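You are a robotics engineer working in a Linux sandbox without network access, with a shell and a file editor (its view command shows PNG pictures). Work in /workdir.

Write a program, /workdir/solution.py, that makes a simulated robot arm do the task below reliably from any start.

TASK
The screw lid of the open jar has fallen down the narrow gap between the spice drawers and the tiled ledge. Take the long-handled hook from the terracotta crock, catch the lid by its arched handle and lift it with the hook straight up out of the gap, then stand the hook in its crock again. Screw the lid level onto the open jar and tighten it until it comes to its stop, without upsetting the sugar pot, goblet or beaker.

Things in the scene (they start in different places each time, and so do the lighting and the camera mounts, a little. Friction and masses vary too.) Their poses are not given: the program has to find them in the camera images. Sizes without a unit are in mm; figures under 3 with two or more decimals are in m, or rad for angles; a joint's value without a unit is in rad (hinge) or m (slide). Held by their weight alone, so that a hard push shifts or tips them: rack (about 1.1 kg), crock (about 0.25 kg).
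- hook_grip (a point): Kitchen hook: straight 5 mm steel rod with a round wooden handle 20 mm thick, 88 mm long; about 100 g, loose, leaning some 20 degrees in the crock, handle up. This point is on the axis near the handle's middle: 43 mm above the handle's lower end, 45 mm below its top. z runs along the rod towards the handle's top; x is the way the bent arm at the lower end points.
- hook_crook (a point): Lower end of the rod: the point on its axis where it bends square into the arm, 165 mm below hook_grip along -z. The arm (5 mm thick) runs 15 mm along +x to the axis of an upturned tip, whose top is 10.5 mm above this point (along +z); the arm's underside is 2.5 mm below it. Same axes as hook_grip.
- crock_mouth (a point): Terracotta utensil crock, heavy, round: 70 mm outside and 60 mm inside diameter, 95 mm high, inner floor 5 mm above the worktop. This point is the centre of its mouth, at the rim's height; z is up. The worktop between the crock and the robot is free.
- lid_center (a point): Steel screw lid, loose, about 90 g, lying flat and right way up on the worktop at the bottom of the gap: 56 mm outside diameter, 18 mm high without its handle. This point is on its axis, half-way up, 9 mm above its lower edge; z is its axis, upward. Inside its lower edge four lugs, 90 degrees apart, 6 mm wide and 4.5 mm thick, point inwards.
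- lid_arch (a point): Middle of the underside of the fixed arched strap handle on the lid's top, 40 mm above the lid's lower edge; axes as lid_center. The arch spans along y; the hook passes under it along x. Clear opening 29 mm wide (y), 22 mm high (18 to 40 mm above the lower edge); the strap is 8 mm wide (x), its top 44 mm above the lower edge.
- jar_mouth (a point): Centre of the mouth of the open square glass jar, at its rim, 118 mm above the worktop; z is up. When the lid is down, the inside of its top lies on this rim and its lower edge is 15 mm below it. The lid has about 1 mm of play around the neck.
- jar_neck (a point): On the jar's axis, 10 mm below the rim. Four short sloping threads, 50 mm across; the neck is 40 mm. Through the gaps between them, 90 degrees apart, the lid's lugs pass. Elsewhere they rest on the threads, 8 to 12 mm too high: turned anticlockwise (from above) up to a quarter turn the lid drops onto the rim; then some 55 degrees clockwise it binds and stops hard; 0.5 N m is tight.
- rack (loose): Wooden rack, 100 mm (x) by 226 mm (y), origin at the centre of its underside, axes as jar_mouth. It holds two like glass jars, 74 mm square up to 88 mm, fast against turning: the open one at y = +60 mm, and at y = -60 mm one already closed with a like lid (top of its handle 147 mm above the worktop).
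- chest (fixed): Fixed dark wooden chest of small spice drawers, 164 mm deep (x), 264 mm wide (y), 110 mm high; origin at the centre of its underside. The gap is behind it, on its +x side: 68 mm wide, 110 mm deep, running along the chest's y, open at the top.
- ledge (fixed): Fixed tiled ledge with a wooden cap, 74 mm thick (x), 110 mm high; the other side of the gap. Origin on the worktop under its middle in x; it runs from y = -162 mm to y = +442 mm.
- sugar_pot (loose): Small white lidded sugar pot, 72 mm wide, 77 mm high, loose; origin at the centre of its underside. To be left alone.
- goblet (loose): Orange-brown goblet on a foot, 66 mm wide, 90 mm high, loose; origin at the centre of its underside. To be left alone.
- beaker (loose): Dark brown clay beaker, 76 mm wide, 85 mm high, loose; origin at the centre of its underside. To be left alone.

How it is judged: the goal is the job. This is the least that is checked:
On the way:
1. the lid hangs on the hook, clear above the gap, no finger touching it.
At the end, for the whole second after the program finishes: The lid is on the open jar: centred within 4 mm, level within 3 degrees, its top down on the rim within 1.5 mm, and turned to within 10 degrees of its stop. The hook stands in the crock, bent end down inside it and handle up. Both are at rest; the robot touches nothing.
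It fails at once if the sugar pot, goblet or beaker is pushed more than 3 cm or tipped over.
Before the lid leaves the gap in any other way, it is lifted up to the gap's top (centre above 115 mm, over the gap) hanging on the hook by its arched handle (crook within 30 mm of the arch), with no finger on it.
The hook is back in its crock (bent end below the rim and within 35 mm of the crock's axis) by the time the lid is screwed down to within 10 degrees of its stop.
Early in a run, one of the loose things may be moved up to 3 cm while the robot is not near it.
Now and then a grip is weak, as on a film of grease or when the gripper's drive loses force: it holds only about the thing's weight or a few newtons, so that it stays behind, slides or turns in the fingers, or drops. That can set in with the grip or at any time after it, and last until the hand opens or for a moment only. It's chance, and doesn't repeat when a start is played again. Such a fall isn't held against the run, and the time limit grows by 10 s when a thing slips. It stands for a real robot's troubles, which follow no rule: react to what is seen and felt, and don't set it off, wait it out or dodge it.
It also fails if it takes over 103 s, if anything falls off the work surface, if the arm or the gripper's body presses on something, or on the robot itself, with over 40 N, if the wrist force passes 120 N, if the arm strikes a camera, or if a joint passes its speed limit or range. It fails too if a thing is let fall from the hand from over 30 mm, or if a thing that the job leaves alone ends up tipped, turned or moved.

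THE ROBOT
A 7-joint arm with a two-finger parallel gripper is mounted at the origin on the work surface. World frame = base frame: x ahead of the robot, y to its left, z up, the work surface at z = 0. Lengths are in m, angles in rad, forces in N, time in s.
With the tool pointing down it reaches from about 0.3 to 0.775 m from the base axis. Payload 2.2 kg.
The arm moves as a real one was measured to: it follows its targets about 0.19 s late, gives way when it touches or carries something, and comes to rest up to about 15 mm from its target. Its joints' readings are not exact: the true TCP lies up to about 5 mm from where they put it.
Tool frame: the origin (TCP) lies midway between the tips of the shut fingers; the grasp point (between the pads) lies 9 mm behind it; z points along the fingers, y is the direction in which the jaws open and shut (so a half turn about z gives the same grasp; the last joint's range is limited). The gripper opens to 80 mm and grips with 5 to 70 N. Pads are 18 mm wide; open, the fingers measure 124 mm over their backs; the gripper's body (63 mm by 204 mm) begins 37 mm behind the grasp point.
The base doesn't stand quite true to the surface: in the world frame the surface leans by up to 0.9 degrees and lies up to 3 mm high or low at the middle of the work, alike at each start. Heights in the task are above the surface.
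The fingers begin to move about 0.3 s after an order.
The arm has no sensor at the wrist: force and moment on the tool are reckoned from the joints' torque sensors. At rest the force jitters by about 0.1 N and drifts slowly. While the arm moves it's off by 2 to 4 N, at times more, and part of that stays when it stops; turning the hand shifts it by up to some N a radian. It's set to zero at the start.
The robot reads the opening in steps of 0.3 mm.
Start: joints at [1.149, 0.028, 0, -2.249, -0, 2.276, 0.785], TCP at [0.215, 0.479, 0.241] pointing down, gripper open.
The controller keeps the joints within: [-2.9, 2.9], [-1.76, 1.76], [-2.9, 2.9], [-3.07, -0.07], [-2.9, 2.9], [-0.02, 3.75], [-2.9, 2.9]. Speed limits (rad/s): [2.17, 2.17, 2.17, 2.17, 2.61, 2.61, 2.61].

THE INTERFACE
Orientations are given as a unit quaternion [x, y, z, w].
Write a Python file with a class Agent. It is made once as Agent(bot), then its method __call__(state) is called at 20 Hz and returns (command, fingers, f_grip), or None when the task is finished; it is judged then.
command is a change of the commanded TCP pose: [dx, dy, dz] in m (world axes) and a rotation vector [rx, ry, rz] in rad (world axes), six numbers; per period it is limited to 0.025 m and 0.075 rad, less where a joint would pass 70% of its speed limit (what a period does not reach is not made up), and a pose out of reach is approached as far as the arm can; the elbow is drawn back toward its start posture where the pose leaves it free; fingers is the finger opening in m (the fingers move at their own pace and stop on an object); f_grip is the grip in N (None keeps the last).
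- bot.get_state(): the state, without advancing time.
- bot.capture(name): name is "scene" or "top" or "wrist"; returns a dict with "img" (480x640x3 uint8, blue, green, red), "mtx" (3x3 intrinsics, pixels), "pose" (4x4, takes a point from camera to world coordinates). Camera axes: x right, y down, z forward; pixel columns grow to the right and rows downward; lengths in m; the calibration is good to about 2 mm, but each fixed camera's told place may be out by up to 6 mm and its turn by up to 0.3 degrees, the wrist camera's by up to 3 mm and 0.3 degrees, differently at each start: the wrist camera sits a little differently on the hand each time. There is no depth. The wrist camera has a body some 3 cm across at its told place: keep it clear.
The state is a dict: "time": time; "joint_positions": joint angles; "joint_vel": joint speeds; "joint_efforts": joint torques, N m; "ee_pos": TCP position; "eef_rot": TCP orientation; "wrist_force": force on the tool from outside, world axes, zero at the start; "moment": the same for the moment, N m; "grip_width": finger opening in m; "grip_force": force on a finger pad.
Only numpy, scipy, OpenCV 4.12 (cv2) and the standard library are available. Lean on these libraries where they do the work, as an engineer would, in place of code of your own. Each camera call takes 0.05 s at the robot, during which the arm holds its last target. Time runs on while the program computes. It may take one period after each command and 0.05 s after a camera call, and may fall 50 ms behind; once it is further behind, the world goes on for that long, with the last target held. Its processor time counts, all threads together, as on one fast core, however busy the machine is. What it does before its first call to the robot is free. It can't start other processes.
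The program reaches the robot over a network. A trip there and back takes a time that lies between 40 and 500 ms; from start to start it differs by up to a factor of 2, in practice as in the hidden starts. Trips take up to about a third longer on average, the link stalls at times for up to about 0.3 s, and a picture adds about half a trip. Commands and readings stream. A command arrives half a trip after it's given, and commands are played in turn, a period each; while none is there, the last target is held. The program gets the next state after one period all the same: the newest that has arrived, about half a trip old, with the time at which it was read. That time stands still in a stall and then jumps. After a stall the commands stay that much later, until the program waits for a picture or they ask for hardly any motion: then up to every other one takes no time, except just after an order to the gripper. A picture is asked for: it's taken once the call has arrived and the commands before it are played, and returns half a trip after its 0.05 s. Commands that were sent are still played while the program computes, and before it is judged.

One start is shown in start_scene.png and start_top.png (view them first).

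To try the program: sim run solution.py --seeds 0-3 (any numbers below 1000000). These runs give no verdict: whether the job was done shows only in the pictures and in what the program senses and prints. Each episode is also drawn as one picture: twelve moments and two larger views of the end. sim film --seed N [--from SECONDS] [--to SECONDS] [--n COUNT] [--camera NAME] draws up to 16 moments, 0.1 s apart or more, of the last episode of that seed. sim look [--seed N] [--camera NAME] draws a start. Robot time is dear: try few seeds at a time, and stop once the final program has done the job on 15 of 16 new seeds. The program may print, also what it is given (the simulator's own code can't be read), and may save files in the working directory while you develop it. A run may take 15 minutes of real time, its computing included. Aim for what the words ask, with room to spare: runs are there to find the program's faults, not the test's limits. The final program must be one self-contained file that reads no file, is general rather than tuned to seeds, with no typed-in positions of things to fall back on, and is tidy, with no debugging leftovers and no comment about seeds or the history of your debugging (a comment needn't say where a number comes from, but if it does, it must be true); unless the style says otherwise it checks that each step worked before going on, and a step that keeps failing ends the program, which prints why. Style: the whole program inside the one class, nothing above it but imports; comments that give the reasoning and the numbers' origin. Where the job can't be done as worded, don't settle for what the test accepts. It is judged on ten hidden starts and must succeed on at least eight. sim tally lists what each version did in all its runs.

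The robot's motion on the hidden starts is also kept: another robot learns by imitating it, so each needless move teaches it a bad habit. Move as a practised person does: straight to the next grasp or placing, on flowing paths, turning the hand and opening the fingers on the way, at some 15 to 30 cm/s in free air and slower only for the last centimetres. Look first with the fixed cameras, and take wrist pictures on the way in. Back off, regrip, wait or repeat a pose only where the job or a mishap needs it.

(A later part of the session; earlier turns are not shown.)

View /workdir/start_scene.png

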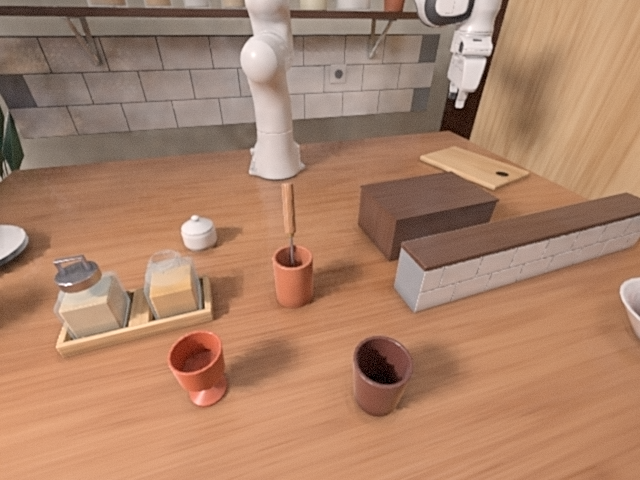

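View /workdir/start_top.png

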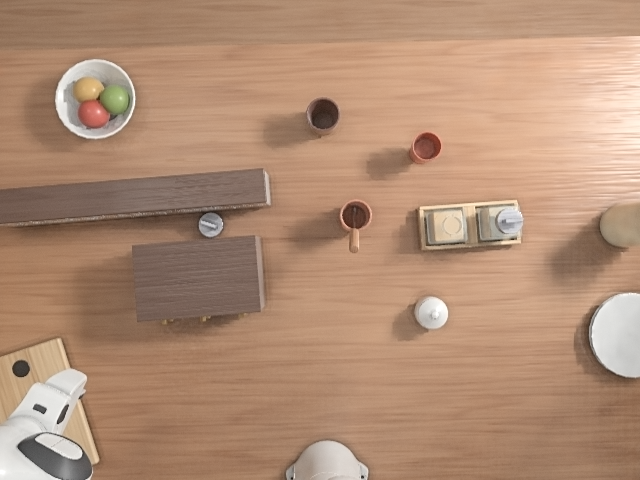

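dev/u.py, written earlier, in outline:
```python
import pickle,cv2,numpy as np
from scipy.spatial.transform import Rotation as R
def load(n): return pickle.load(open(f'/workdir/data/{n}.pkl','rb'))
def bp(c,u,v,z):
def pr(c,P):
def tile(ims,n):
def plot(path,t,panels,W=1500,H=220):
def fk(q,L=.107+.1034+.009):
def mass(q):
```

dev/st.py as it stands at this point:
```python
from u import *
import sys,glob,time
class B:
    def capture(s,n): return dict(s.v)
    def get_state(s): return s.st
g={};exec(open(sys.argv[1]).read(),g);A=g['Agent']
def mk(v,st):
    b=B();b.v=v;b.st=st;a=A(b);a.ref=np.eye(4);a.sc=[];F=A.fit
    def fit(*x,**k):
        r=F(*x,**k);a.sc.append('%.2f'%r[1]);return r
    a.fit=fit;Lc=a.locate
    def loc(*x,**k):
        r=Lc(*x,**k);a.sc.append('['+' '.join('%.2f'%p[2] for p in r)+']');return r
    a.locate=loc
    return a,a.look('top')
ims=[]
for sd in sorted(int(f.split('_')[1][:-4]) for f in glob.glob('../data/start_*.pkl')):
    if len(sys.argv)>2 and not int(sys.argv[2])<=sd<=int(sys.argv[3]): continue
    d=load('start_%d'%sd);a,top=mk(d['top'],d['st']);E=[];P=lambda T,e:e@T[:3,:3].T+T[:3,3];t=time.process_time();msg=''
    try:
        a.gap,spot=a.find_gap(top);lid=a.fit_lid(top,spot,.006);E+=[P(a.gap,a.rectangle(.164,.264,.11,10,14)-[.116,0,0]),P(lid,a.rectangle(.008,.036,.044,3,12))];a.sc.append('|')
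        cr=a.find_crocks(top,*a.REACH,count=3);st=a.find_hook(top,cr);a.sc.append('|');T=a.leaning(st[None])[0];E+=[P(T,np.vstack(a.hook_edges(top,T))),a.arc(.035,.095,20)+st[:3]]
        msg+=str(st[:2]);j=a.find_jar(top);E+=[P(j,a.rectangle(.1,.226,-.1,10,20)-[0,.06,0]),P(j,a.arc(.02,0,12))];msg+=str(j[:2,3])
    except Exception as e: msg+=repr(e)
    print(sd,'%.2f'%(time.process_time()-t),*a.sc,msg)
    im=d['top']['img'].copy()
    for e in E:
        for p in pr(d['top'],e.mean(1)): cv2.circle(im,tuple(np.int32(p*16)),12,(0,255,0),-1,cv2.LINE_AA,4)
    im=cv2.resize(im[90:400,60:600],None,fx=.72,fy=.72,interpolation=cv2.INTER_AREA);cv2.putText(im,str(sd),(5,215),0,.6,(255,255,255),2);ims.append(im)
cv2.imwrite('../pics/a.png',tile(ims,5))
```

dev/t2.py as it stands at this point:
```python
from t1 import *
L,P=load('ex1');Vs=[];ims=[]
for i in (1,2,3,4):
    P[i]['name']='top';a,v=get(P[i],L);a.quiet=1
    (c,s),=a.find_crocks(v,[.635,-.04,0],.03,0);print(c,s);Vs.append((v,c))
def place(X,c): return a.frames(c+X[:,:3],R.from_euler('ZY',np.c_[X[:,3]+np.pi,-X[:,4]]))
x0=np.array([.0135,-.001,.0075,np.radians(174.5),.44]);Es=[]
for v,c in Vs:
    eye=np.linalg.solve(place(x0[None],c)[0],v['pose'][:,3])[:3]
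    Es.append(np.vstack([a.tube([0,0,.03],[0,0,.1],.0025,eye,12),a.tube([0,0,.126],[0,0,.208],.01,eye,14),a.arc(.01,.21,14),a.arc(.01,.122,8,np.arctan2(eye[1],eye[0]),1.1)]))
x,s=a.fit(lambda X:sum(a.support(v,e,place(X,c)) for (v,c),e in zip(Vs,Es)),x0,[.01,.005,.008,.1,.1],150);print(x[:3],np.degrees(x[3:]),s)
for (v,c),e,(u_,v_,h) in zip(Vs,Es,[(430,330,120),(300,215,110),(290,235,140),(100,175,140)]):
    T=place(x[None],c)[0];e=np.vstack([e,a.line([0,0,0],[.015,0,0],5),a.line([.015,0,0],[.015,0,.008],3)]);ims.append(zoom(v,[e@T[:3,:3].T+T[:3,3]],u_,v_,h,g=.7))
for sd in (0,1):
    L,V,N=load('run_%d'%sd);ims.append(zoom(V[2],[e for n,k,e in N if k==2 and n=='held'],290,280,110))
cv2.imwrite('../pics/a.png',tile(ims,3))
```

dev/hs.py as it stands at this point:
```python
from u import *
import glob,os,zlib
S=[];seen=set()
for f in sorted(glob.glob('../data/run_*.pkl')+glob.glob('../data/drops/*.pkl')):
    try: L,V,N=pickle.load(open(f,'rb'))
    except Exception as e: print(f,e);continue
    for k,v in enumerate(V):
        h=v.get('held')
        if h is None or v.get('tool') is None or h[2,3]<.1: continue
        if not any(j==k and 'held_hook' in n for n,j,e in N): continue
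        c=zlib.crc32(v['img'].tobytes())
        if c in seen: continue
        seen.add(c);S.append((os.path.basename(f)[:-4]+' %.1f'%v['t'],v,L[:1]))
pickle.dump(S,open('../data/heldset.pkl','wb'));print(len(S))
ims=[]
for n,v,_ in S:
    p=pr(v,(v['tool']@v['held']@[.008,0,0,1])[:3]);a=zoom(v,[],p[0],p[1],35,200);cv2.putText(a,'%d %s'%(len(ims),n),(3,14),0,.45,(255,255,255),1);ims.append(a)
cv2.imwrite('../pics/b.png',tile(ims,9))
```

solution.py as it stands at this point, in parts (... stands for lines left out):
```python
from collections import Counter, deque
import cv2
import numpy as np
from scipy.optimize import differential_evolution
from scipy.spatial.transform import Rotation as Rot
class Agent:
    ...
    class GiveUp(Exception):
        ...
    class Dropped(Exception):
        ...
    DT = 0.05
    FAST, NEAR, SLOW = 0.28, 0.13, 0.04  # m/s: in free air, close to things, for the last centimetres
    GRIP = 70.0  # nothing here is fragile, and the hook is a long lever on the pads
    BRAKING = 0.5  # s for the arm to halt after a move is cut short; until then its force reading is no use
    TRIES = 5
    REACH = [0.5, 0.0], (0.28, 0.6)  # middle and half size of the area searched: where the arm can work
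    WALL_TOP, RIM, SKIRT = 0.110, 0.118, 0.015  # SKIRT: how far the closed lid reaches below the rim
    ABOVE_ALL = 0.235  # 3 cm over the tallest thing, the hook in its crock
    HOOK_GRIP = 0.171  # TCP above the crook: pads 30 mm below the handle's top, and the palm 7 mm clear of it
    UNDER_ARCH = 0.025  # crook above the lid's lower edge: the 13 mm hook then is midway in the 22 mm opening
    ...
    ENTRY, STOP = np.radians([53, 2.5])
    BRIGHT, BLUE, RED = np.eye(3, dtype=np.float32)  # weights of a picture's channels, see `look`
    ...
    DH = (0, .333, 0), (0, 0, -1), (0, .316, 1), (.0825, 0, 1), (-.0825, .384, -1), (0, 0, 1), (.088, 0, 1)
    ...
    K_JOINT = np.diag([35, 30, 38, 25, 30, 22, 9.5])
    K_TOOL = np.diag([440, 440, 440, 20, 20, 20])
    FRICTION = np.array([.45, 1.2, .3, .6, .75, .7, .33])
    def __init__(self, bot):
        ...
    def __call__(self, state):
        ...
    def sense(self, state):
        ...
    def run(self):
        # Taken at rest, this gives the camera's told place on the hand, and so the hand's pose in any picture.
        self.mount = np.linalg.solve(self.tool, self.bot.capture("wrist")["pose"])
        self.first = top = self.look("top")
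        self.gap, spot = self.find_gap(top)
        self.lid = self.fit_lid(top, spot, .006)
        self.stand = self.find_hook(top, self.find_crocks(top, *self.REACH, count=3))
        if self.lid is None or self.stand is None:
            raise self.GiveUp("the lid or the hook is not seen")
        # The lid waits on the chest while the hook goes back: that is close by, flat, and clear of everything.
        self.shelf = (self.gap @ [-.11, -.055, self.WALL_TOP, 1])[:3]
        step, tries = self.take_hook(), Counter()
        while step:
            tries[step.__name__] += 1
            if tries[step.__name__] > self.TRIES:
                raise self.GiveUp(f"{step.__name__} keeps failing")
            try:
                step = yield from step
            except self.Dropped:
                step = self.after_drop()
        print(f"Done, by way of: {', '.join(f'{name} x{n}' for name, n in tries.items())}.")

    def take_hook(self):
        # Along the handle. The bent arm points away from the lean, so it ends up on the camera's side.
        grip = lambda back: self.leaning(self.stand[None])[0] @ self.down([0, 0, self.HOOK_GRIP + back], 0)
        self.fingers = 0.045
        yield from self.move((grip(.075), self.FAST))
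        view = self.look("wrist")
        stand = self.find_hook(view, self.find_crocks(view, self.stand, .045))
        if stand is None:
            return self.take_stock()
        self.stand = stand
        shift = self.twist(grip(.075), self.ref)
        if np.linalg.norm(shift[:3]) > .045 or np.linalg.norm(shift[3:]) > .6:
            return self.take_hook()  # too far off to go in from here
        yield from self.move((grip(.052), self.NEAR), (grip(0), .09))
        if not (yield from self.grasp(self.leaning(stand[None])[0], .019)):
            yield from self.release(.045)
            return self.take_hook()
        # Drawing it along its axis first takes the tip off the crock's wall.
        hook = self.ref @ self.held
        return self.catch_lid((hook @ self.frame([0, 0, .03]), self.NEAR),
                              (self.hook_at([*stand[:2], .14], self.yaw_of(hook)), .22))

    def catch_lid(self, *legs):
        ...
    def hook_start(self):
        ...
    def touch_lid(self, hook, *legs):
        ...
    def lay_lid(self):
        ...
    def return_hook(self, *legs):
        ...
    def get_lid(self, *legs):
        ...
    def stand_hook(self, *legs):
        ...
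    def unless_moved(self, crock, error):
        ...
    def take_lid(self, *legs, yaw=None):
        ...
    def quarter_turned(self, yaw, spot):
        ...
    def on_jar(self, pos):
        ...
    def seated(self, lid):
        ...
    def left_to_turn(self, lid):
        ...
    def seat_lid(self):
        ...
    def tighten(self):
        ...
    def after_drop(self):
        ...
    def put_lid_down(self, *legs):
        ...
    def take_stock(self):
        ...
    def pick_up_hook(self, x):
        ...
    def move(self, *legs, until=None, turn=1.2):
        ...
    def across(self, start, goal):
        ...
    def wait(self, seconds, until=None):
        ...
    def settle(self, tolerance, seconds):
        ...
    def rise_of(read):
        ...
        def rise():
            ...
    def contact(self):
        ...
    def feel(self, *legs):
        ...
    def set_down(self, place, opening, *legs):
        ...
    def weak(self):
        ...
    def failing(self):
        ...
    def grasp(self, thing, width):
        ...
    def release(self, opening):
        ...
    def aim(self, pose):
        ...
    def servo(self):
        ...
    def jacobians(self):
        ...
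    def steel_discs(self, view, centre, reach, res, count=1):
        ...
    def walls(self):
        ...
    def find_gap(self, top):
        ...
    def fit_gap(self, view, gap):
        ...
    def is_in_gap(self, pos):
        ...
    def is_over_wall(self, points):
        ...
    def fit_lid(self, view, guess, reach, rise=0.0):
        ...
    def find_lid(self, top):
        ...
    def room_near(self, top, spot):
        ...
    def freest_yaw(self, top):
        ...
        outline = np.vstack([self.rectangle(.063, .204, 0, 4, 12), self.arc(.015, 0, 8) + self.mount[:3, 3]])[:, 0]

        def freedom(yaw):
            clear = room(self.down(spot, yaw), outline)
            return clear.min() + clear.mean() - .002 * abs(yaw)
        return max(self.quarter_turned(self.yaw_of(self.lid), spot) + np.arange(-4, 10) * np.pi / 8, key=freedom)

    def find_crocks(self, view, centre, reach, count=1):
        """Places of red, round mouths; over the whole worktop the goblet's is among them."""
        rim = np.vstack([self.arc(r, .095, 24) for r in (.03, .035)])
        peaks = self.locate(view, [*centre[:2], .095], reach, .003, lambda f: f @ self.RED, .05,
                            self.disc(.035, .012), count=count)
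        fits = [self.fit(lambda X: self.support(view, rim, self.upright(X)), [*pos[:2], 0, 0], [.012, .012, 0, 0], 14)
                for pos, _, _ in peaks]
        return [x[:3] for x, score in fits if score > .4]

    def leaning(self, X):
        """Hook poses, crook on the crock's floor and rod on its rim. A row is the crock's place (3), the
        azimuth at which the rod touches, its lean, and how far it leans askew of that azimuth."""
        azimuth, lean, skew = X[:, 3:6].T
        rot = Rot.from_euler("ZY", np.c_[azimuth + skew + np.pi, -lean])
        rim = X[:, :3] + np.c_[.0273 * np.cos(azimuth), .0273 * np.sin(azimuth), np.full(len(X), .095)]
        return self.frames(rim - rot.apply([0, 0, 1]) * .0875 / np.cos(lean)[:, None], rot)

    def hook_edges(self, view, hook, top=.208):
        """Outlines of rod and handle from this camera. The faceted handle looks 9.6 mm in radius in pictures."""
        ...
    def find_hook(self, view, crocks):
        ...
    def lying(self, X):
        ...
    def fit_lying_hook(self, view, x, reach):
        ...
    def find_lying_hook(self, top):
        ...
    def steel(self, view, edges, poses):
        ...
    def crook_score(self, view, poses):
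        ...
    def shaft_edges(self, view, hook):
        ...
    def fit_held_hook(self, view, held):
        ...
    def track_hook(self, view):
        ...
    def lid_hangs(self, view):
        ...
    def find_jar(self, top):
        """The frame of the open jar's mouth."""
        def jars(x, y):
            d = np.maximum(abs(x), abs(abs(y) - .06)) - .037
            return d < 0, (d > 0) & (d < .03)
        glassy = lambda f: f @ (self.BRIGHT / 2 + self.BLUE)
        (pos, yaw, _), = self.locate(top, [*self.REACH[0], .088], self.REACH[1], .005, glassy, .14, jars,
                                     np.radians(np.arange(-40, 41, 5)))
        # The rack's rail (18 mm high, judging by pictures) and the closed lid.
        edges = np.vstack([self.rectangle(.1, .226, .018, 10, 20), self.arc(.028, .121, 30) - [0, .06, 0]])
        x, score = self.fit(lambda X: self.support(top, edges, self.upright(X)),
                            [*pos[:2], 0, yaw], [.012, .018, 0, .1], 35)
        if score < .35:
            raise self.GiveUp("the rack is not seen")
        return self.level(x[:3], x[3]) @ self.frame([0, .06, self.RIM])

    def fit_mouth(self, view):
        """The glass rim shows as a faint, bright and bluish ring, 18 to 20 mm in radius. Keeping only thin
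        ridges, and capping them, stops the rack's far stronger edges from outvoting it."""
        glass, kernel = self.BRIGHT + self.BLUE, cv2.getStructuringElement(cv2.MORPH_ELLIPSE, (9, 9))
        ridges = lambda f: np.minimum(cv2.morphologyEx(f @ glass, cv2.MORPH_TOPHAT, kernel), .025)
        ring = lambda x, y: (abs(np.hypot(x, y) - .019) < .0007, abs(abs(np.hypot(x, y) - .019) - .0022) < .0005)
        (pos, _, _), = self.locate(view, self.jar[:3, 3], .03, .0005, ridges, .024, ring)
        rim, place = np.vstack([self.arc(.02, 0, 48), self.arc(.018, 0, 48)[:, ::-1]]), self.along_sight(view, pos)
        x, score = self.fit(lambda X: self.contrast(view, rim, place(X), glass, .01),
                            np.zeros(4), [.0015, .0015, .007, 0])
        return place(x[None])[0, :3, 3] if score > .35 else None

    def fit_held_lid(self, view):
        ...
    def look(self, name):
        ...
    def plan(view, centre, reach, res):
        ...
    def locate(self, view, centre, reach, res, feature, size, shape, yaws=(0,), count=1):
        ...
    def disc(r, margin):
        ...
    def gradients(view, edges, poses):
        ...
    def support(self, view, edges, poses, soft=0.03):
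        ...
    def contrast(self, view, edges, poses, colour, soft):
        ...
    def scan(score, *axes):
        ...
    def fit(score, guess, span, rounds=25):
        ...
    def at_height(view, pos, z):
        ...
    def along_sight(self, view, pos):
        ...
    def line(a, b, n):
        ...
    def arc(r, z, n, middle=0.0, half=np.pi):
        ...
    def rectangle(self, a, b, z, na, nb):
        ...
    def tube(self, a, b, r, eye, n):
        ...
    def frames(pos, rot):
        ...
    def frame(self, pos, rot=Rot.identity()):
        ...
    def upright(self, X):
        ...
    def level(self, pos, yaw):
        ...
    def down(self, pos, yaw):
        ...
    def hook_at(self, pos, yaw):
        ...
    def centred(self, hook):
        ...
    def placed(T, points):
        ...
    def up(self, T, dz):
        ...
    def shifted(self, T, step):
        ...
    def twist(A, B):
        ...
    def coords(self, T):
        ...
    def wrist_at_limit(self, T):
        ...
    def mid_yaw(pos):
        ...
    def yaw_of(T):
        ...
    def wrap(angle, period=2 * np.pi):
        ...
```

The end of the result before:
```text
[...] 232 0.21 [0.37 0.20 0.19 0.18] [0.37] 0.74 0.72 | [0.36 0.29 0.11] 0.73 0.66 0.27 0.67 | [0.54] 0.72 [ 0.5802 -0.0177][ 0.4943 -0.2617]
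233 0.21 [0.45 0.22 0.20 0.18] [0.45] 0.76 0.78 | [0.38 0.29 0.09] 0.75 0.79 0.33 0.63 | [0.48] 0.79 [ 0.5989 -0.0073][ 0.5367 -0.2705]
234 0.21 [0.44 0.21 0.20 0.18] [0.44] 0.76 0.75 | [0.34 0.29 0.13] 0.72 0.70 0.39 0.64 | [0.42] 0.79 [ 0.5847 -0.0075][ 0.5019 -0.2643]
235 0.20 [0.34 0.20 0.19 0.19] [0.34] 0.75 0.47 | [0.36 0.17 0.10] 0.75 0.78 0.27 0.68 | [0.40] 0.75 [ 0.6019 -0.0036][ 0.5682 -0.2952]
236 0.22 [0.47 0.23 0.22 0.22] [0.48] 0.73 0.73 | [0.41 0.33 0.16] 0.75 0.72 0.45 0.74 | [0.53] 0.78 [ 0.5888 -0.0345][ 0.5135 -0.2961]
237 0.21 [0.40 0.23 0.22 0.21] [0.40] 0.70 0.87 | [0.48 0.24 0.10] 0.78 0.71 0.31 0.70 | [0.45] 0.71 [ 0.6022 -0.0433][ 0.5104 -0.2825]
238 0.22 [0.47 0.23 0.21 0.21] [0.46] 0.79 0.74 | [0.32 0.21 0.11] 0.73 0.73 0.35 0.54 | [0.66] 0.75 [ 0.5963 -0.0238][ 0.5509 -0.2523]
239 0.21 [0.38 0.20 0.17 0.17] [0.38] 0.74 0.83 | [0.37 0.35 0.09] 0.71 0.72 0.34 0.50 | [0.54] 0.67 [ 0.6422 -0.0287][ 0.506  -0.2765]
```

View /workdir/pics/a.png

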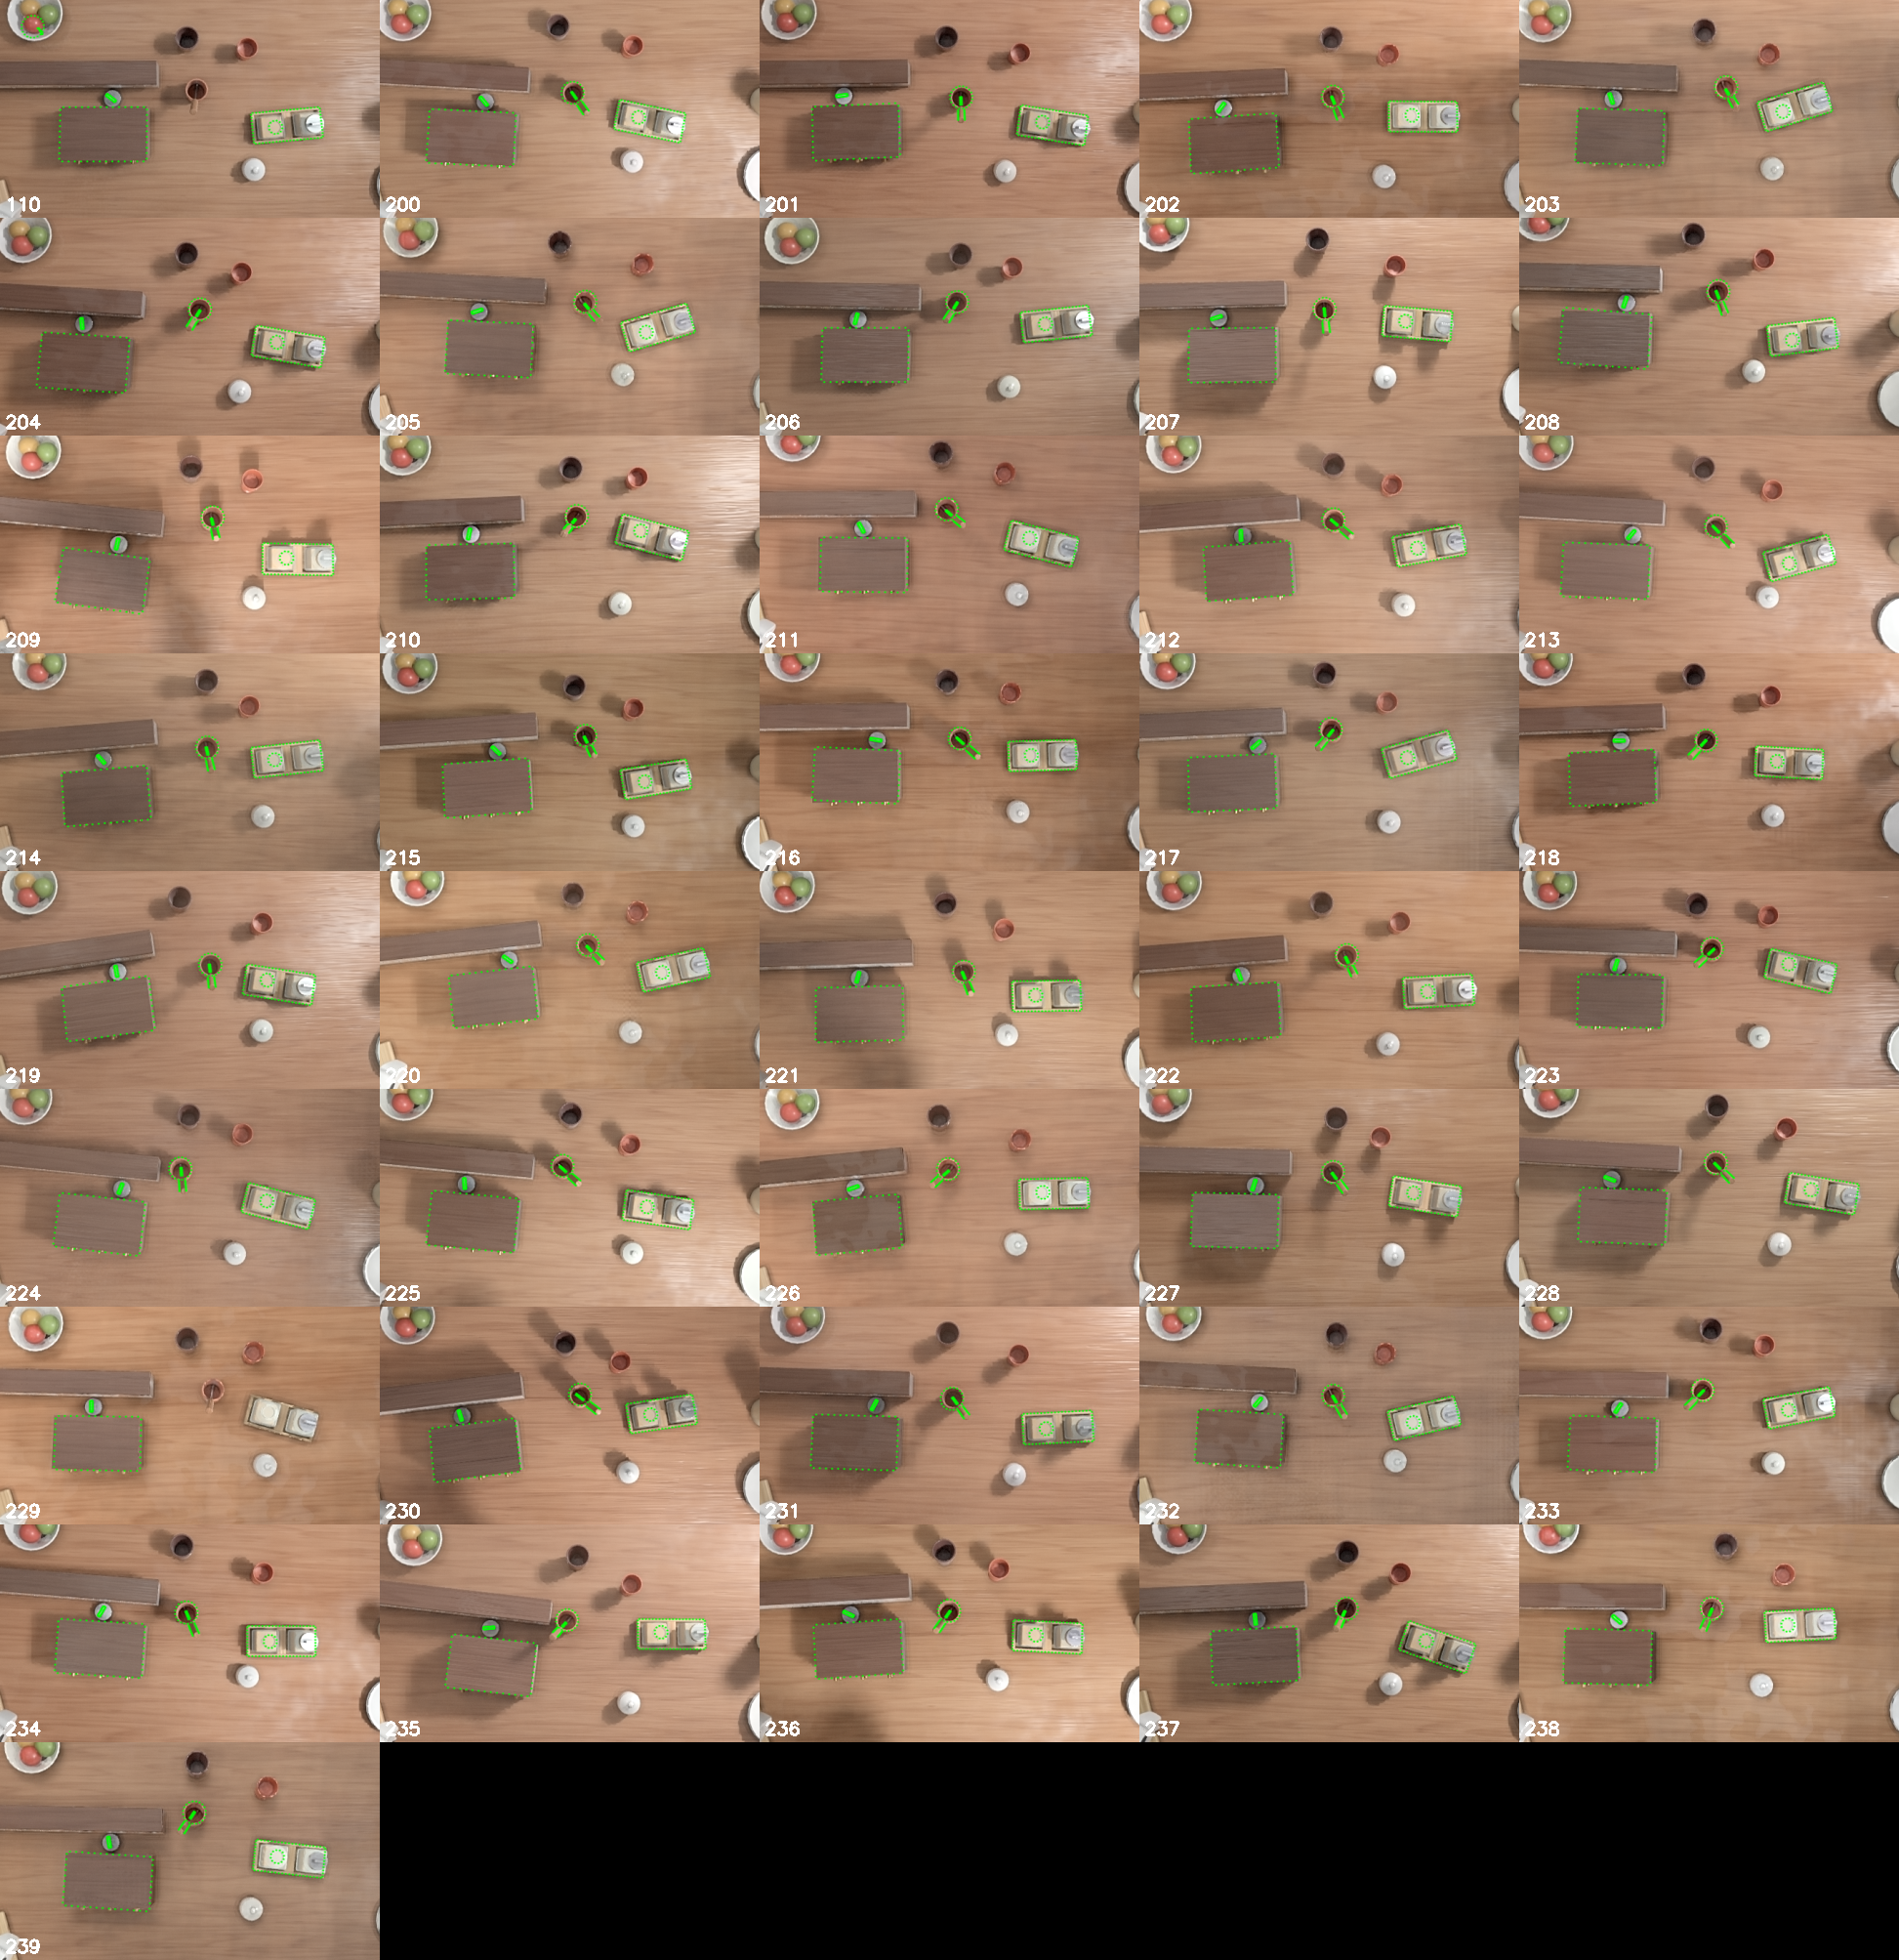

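```bash
cd /workdir/dev; cat > st2.py <<'P'
from u import *
import sys,glob,time
exec(open('st.py').read().split('ims=[]')[0])
GT={}
for sd in sorted(int(f.split('_')[1][:-4]) for f in glob.glob('../data/start_*.pkl')):
    d=load('start_%d'%sd);a,top=mk(d['top'],d['st'])
    rim=np.vstack([a.arc(r,.095,24) for r in (.03,.035)])
    f=lambda X:a.support(top,rim,a.upright(X))
    x,s=a.scan(f,np.arange(.55,.67,.002),np.arange(-.1,.02,.002),0,0);x,s=A.fit(f,x,[.002,.002,0,0]);GT[sd]=x[:3]
    out=[]
    for w in ([0,0,1],[-.3,0,1],[-.6,0,1],[-.3,-.3,1]):
        pk=a.locate(top,[.5,0,.095],(.28,.6),.003,lambda f:f@np.float32(w),.05,a.disc(.035,.012),count=10)
        pk=[p for p in pk if np.hypot(*p[0][:2])<.775]
        i=[k for k,p in enumerate(pk) if np.linalg.norm(p[0][:2]-x[:2])<.015]
        out.append('| %s'%('%d %.2f/%.2f e%2.0f'%(i[0],pk[i[0]][2],pk[max(3,i[0]+1)][2],1000*np.abs(pk[i[0]][0][:2]-x[:2]).max()) if i else 'none           '))
    print(sd,'%.2f'%s,*out)
pickle.dump(GT,open('../data/gt.pkl','wb'))
ims=[]
for sd in (229,219,226,203,205,239,110,235):
    d=load('start_%d'%sd);p=pr(d['top'],GT[sd]+[-.02,0,.095]) if sd!=235 else pr(d['top'],np.array([.57,.27,.02]));im=zoom(d['top'],[],p[0],p[1],45,450);cv2.putText(im,str(sd),(5,20),0,.6,(255,255,255),2);ims.append(im)
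cv2.imwrite('../pics/a.png',tile(ims,4))
P
python3 st2.py ../solution.py
```

View /workdir/pics/a.png

```text
0 0.64 | 1 0.11/0.10 e 8 | 1 0.23/0.14 e 4 | 1 0.35/0.20 e 4 | 1 0.23/0.17 e 4
1 0.63 | 1 0.22/0.12 e 4 | 1 0.32/0.15 e 5 | 0 0.43/0.18 e 5 | 1 0.37/0.19 e 5
2 0.74 | 1 0.24/0.09 e 5 | 0 0.32/0.13 e 5 | 0 0.41/0.17 e 5 | 0 0.36/0.17 e 5
3 0.66 | 1 0.23/0.08 e 4 | 1 0.28/0.11 e 4 | 1 0.34/0.14 e 5 | 1 0.33/0.13 e 4
4 0.62 | 1 0.20/0.08 e 2 | 1 0.28/0.12 e 4 | 1 0.36/0.16 e 4 | 1 0.31/0.15 e 4
5 0.76 | 0 0.39/0.08 e 5 | 0 0.53/0.12 e 6 | 0 0.68/0.18 e 7 | 0 0.63/0.15 e 6
6 0.73 | 1 0.20/0.11 e 3 | 1 0.29/0.17 e 6 | 1 0.38/0.21 e 6 | 1 0.32/0.21 e 6
7 0.70 | 1 0.31/0.09 e 5 | 1 0.40/0.13 e 5 | 2 0.49/0.17 e 4 | 1 0.47/0.16 e 5
8 0.71 | 1 0.23/0.08 e 3 | 1 0.34/0.12 e 6 | 1 0.46/0.18 e 6 | 1 0.39/0.15 e 6
9 0.71 | 0 0.26/0.09 e 1 | 0 0.39/0.13 e 1 | 0 0.52/0.17 e 4 | 0 0.44/0.18 e 1
10 0.69 | 1 0.18/0.09 e 2 | 1 0.28/0.11 e 2 | 1 0.38/0.14 e 7 | 1 0.31/0.15 e 7
11 0.65 | 1 0.15/0.12 e 5 | 1 0.24/0.15 e 5 | 2 0.33/0.19 e 5 | 1 0.25/0.20 e 8
12 0.70 | 1 0.19/0.15 e 7 | 1 0.30/0.20 e 7 | 1 0.43/0.24 e11 | 1 0.34/0.27 e11
13 0.68 | 0 0.12/0.07 e 2 | 0 0.23/0.10 e 8 | 0 0.34/0.13 e 8 | 0 0.25/0.13 e 8
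14 0.72 | 1 0.27/0.10 e 0 | 1 0.40/0.14 e 3 | 0 0.55/0.18 e 9 | 1 0.45/0.18 e 3
15 0.69 | 1 0.20/0.07 e 5 | 1 0.28/0.10 e 5 | none            | 1 0.33/0.14 e 5
16 0.69 | 1 0.27/0.14 e 1 | 0 0.42/0.19 e 4 | 0 0.57/0.23 e 4 | 1 0.47/0.25 e 4
17 0.72 | 1 0.21/0.07 e 3 | 1 0.33/0.11 e 3 | 1 0.45/0.16 e 3 | 1 0.38/0.14 e 3
18 0.66 | 1 0.30/0.08 e 5 | 1 0.39/0.10 e 5 | 1 0.49/0.13 e 4 | 1 0.45/0.13 e 5
19 0.70 | 1 0.25/0.08 e 3 | 1 0.38/0.11 e 6 | 1 0.51/0.17 e 6 | 1 0.44/0.13 e 3
110 0.75 | 1 0.27/0.09 e 5 | 1 0.42/0.13 e 4 | 2 0.57/0.19 e 4 | 1 0.48/0.17 e 4
200 0.76 | 1 0.31/0.07 e 0 | 1 0.46/0.12 e 0 | 0 0.61/0.18 e 6 | 1 0.51/0.14 e 0
201 0.72 | 0 0.32/0.09 e 2 | 0 0.48/0.14 e 2 | 0 0.64/0.19 e 2 | 0 0.55/0.18 e 4
202 0.72 | 1 0.24/0.11 e 4 | 1 0.30/0.14 e 4 | 1 0.37/0.17 e 7 | 1 0.35/0.18 e 4
203 0.68 | 1 0.25/0.10 e 2 | 1 0.31/0.11 e 2 | 1 0.37/0.14 e 5 | 1 0.36/0.15 e 5
204 0.73 | 1 0.29/0.10 e 4 | 1 0.41/0.14 e 4 | 1 0.53/0.19 e 4 | 1 0.47/0.17 e 4
205 0.64 | 1 0.27/0.08 e 2 | 1 0.36/0.10 e 4 | 1 0.46/0.13 e 4 | 1 0.41/0.13 e 4
206 0.71 | 1 0.17/0.09 e 4 | 1 0.28/0.12 e 4 | 1 0.39/0.17 e 4 | 1 0.32/0.15 e 4
207 0.75 | 1 0.34/0.08 e 3 | 1 0.49/0.12 e 4 | 0 0.64/0.17 e 4 | 1 0.56/0.15 e 4
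208 0.72 | 1 0.29/0.10 e 3 | 1 0.42/0.14 e 5 | 1 0.55/0.19 e 5 | 1 0.47/0.18 e 5
209 0.67 | 1 0.15/0.13 e 3 | 1 0.23/0.17 e 3 | 1 0.31/0.20 e 3 | 1 0.26/0.23 e 3
210 0.74 | 0 0.41/0.07 e 3 | 0 0.56/0.11 e 3 | 0 0.71/0.17 e 3 | 0 0.66/0.14 e 3
211 0.64 | 1 0.21/0.11 e 4 | 1 0.29/0.13 e 7 | 1 0.37/0.16 e 7 | 1 0.33/0.18 e 7
212 0.70 | 1 0.19/0.08 e 3 | 1 0.28/0.11 e 5 | 1 0.38/0.14 e11 | 1 0.33/0.14 e 3
213 0.64 | 1 0.12/0.09 e 9 | 1 0.22/0.11 e 9 | 1 0.31/0.14 e 9 | 1 0.24/0.14 e 9
214 0.65 | 1 0.19/0.07 e 2 | 1 0.28/0.10 e 2 | 1 0.37/0.13 e 2 | 1 0.32/0.12 e 2
215 0.70 | 1 0.23/0.10 e 3 | 1 0.37/0.14 e 3 | 1 0.51/0.20 e 3 | 1 0.41/0.17 e 3
216 0.70 | 1 0.24/0.13 e 7 | 1 0.36/0.18 e 7 | 0 0.48/0.29 e 7 | 1 0.41/0.23 e 7
217 0.73 | 0 0.33/0.08 e 2 | 0 0.44/0.10 e 2 | 0 0.55/0.15 e 2 | 0 0.51/0.14 e 2
218 0.73 | 1 0.19/0.10 e 4 | 1 0.36/0.14 e 4 | 1 0.52/0.19 e 7 | 1 0.38/0.18 e 7
219 0.64 | 2 0.10/0.09 e 3 | 1 0.19/0.11 e 6 | 1 0.29/0.16 e 6 | 1 0.21/0.14 e 6
220 0.61 | 1 0.18/0.11 e 3 | 1 0.24/0.14 e 3 | 1 0.31/0.17 e 6 | 1 0.27/0.18 e 3
221 0.64 | 1 0.12/0.11 e 2 | 1 0.20/0.15 e 2 | 1 0.29/0.19 e13 | 1 0.22/0.19 e 2
222 0.67 | 1 0.16/0.09 e 6 | 1 0.25/0.12 e 4 | 1 0.35/0.15 e 6 | 1 0.29/0.15 e 6
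223 0.72 | 1 0.30/0.12 e 7 | 1 0.42/0.13 e 7 | 0 0.54/0.18 e 7 | 1 0.50/0.17 e 7
224 0.65 | 1 0.16/0.08 e 6 | 1 0.22/0.10 e 6 | 1 0.30/0.13 e 8 | 1 0.26/0.12 e 6
225 0.70 | 1 0.25/0.09 e 4 | 1 0.36/0.13 e 4 | 1 0.48/0.18 e 4 | 1 0.41/0.16 e 4
226 0.72 | 1 0.19/0.10 e 4 | 1 0.26/0.12 e 7 | 1 0.34/0.15 e 7 | 1 0.30/0.16 e 7
227 0.73 | 1 0.15/0.13 e 3 | 1 0.25/0.19 e 5 | 1 0.36/0.26 e 5 | 1 0.27/0.25 e 5
228 0.75 | 1 0.25/0.07 e 4 | 1 0.35/0.11 e 6 | 1 0.46/0.16 e 5 | 1 0.40/0.13 e 6
229 0.66 | 3 0.12/0.10 e 5 | 1 0.18/0.15 e 5 | 1 0.25/0.16 e 6 | 3 0.19/0.17 e 5
230 0.73 | 1 0.27/0.13 e 4 | 1 0.40/0.17 e 2 | 1 0.53/0.21 e 2 | 1 0.46/0.21 e 2
231 0.67 | 1 0.14/0.10 e 2 | 1 0.26/0.14 e 2 | 1 0.38/0.18 e 3 | 1 0.29/0.18 e 3
232 0.66 | 1 0.29/0.09 e 3 | 1 0.38/0.12 e 3 | 0 0.46/0.15 e 3 | 1 0.44/0.15 e 3
233 0.79 | 1 0.29/0.09 e 4 | 1 0.40/0.13 e 6 | 0 0.51/0.18 e 8 | 1 0.46/0.17 e 6
234 0.70 | 1 0.29/0.13 e 5 | 0 0.43/0.15 e 7 | 0 0.58/0.18 e 7 | 0 0.50/0.19 e 7
235 0.78 | 1 0.17/0.08 e 4 | 1 0.25/0.13 e 5 | 1 0.35/0.18 e 5 | 1 0.29/0.15 e 5
236 0.71 | 1 0.33/0.16 e 3 | 0 0.48/0.23 e 3 | 0 0.64/0.30 e 3 | 0 0.56/0.32 e 3
237 0.71 | 1 0.24/0.10 e 4 | 1 0.43/0.14 e 4 | 1 0.61/0.20 e 4 | 1 0.47/0.17 e 4
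238 0.73 | 1 0.21/0.10 e 3 | 1 0.26/0.14 e 6 | 1 0.32/0.17 e 6 | 1 0.29/0.18 e 6
239 0.72 | 1 0.35/0.09 e 2 | 0 0.46/0.12 e 5 | 0 0.58/0.15 e 5 | 0 0.55/0.15 e 5
```

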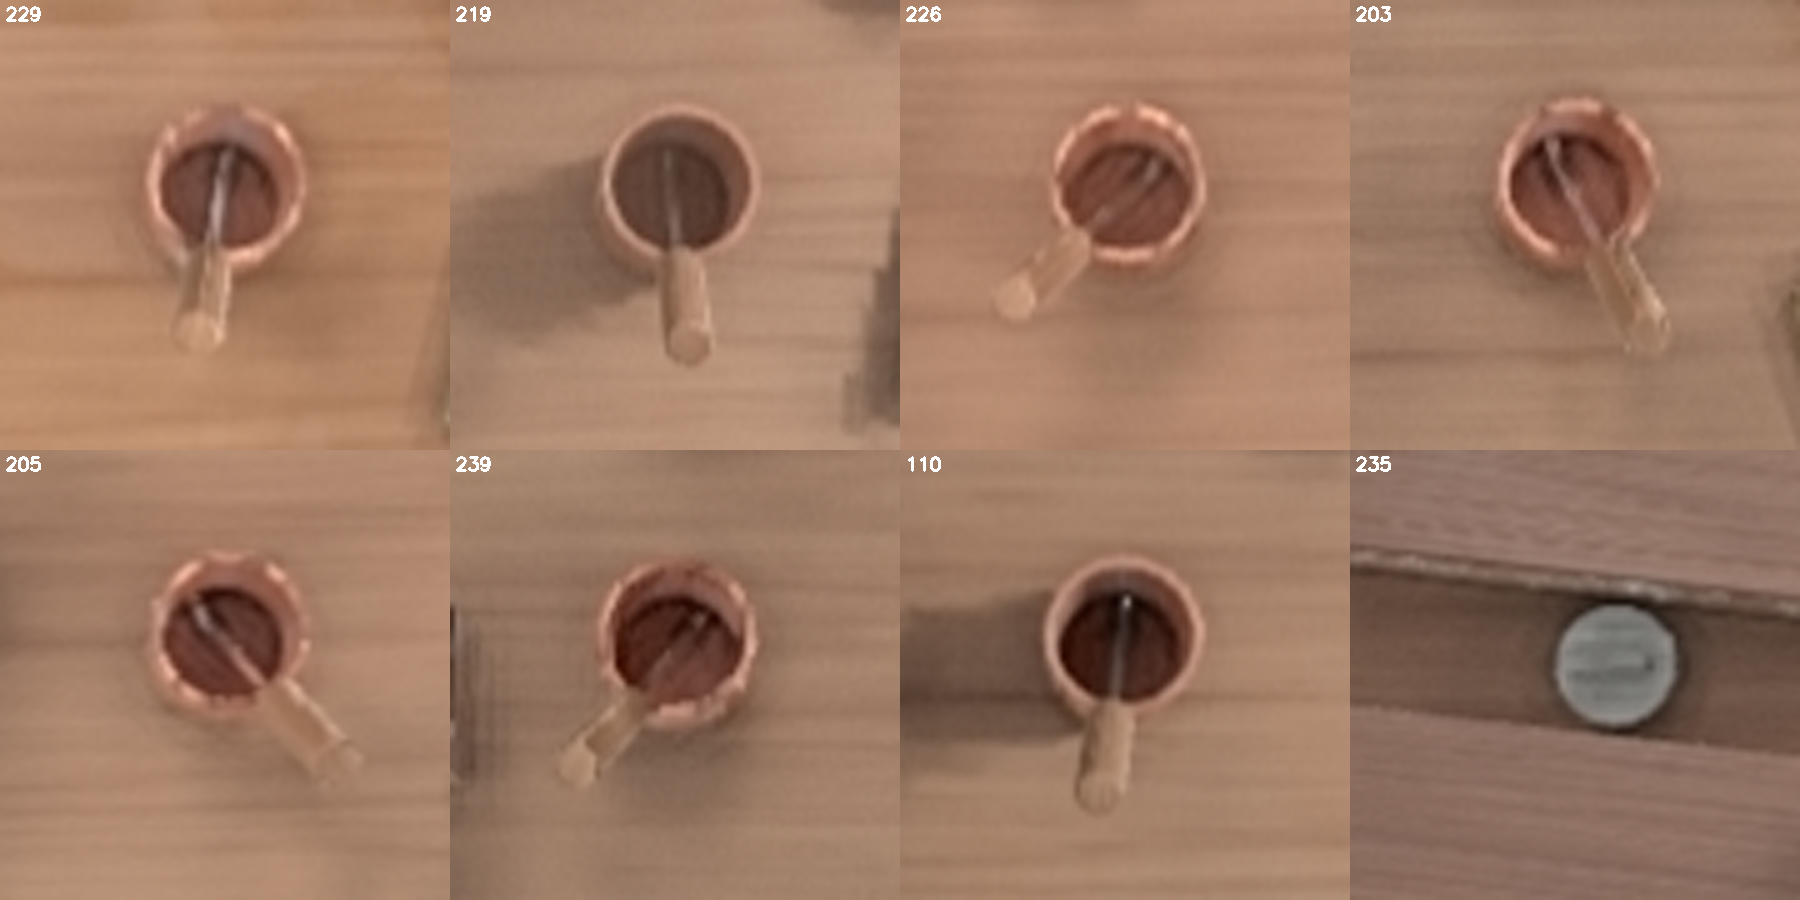

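```bash
cd /workdir && python3 - <<'P'
s=open('solution.py').read()
def rep(a,b,n=1):
    global s
    assert s.count(a)==n,(a,s.count(a))
    s=s.replace(a,b)
a=s.index('    def find_crocks'); b=s.index('    def leaning')
s=s[:a]+'''    def find_crocks(self, view, centre, reach, count=1):
        """Places of round mouths within the arm's reach that are redder and darker than their surroundings.
        Over the whole worktop, the goblet's and the beaker's are among them."""
        rim = np.vstack([self.arc(r, .095, 24) for r in (.03, .035)])
        on_rim, crocks = lambda X: self.support(view, rim, self.upright(X)), []
        for x, _, _ in self.locate(view, [*centre[:2], .095], reach, .003, lambda f: f @ (self.RED - .3 * self.BRIGHT),
                                   .05, self.disc(.035, .012), count=count):
            for steps in np.linspace(-.018, .018, 37), np.linspace(-.001, .001, 7):
                x, score = self.scan(on_rim, x[0] + steps, x[1] + steps, 0, 0)
            if score > .45 and np.hypot(x[0], x[1]) < .775:
                crocks.append(x[:3])
        return crocks

'''+s[b:]
rep("*self.REACH, count=3))","*self.REACH, count=5))")
a=s.index('        glassy = lambda f'); b=s.index('    def fit_mouth')
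s=s[:a]+'''        # The rack's rail (18 mm high, judging by pictures) and the closed lid.
        edges = np.vstack([self.rectangle(.1, .226, .018, 10, 20), self.arc(.028, .121, 30) - [0, .06, 0]])
        glassy = lambda f: f @ (self.BRIGHT / 2 + self.BLUE)  # so is the robot's white arm, hence several tries
        for pos, yaw, _ in self.locate(top, [*self.REACH[0], .088], self.REACH[1], .005, glassy, .14, jars,
                                       np.radians(np.arange(-40, 41, 5)), count=6):
            x, score = self.fit(lambda X: self.support(top, edges, self.upright(X)),
                                [*pos[:2], 0, yaw], [.012, .018, 0, .1], 35)
            if score > .55:
                return self.level(x[:3], x[3]) @ self.frame([0, .06, self.RIM])
        raise self.GiveUp("the rack is not seen")

'''+s[b:]
open('solution.py','w').write(s)
P
cd dev; cat > st3.py <<'P'
from u import *
import sys,glob,time,zlib,os
exec(open('st.py').read().split('ims=[]')[0])
GT=pickle.load(open('../data/gt.pkl','rb'));R_=[]
for sd in GT:
    d=load('start_%d'%sd);a,top=mk(d['top'],d['st']);t=time.process_time()
    cr=a.find_crocks(top,*a.REACH,count=5);t=time.process_time()-t;S=A.scan;row=[]
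    for c in cr:
        a.sc=[];a.scan=lambda *x:(lambda r:(a.sc.append('%.2f'%r[1]),r)[1])(S(*x));r=a.find_hook(top,[c])
        row.append((np.linalg.norm(c-GT[sd])<.003,float(a.sc[0]),float(a.sc[1])))
    tr=[r[1:] for r in row if r[0]];fa=[r[1:] for r in row if not r[0]] or [(0,0)]
    R_.append((sd,len(cr),*(tr[0] if tr else (0,0)),*np.max(fa,0),t))
R_=np.array(R_);print('seed n true(scan,fit) false(scan,fit) t');print(R_[np.argsort(R_[:,2]-R_[:,4])[:8]]);print(R_.min(0),R_.max(0))
print('--- logged pictures')
seen=set();W=[]
for f in sorted(glob.glob('../data/run_*.pkl')+glob.glob('../data/drops/[bc]*.pkl')):
    L,V,N=pickle.load(open(f,'rb'))
    for k,v in enumerate(V):
        c=zlib.crc32(v['img'].tobytes())
        if c in seen or k==0: continue
        seen.add(c);e=[e for n,j,e in N if j==k and n=='find_crocks']
        if not e: continue
        gt=e[-1].mean((0,1));b=B();b.v=v;b.st=L[0][0];a=A(b);a.ref=np.eye(4);a.mount=np.eye(4);view=a.look(v['name']);lo=[];Lc=a.locate;sc=[]
        a.locate=lambda *x,**k:(lambda r:(lo.append(r[0][0]),r)[1])(Lc(*x,**k));a.scan=lambda *x:(lambda r:(sc.append(r[1]),r)[1])(A.scan(*x))
        cr=a.find_crocks(view,gt+[.01,-.01,0],.045)
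        W.append((os.path.basename(f),k,v['name'],v['held'] is not None,1000*np.abs(lo[0]-gt)[:2].max(),sc[-1],1000*np.linalg.norm((cr[0]-gt)[:2]) if cr else 99))
        if v['name']=='top':
            a.sc=[];a.fit=lambda *x:(lambda r:(a.sc.append('%.2f'%r[1]),r)[1])(A.fit(*x))
            try: a.find_jar(view)
            except Exception as e: print(e)
            if len(a.sc)>1: print(f,a.sc)
print(len(W))
for i,sg in (4,-1),(5,1),(6,-1):
    for w in sorted(W,key=lambda w:sg*w[i])[:5]: print('%s %d %s %s peak err %.0f score %.2f err %.1f'%w)
    print()
P
python3 st3.py ../solution.py
```

```text
seed n true(scan,fit) false(scan,fit) t
[[ 16.       2.       0.       0.       0.78     0.68     0.0538]
 [  5.       1.       0.       0.       0.76     0.64     0.0529]
 [221.       2.       0.       0.       0.75     0.71     0.0559]
 [ 18.       2.       0.       0.       0.66     0.63     0.0517]
 [205.       2.       0.       0.       0.63     0.51     0.0537]
 [224.       2.       0.       0.       0.55     0.58     0.0536]
 [222.       2.       0.62     0.59     0.52     0.39     0.0541]
 [219.       2.       0.59     0.57     0.44     0.42     0.0558]]
[0.     1.     0.     0.     0.     0.     0.0517] [239.       4.       0.83     0.78     0.78     0.71     0.0681]
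--- logged pictures
../data/run_108.pkl ['0.27', '0.77']
76
run_5.pkl 5 top False peak err 14 score 0.77 err 0.0
run_12.pkl 7 top False peak err 11 score 0.67 err 0.0
run_0.pkl 4 wrist True peak err 10 score 0.62 err 0.0
run_11.pkl 7 top False peak err 8 score 0.71 err 0.0
run_12.pkl 5 top False peak err 8 score 0.67 err 0.0

b9.pkl 4 wrist True peak err 4 score 0.52 err 0.0
run_1.pkl 1 wrist False peak err 2 score 0.54 err 0.0
run_16.pkl 1 wrist False peak err 2 score 0.54 err 0.0
run_15.pkl 1 wrist False peak err 1 score 0.55 err 0.0
run_11.pkl 1 wrist False peak err 2 score 0.55 err 0.0

run_5.pkl 5 top False peak err 14 score 0.77 err 0.0
run_12.pkl 7 top False peak err 11 score 0.67 err 0.0
run_13.pkl 5 top False peak err 5 score 0.68 err 0.0
run_6.pkl 6 top False peak err 5 score 0.74 err 0.0
run_0.pkl 1 wrist False peak err 4 score 0.60 err 0.0
```

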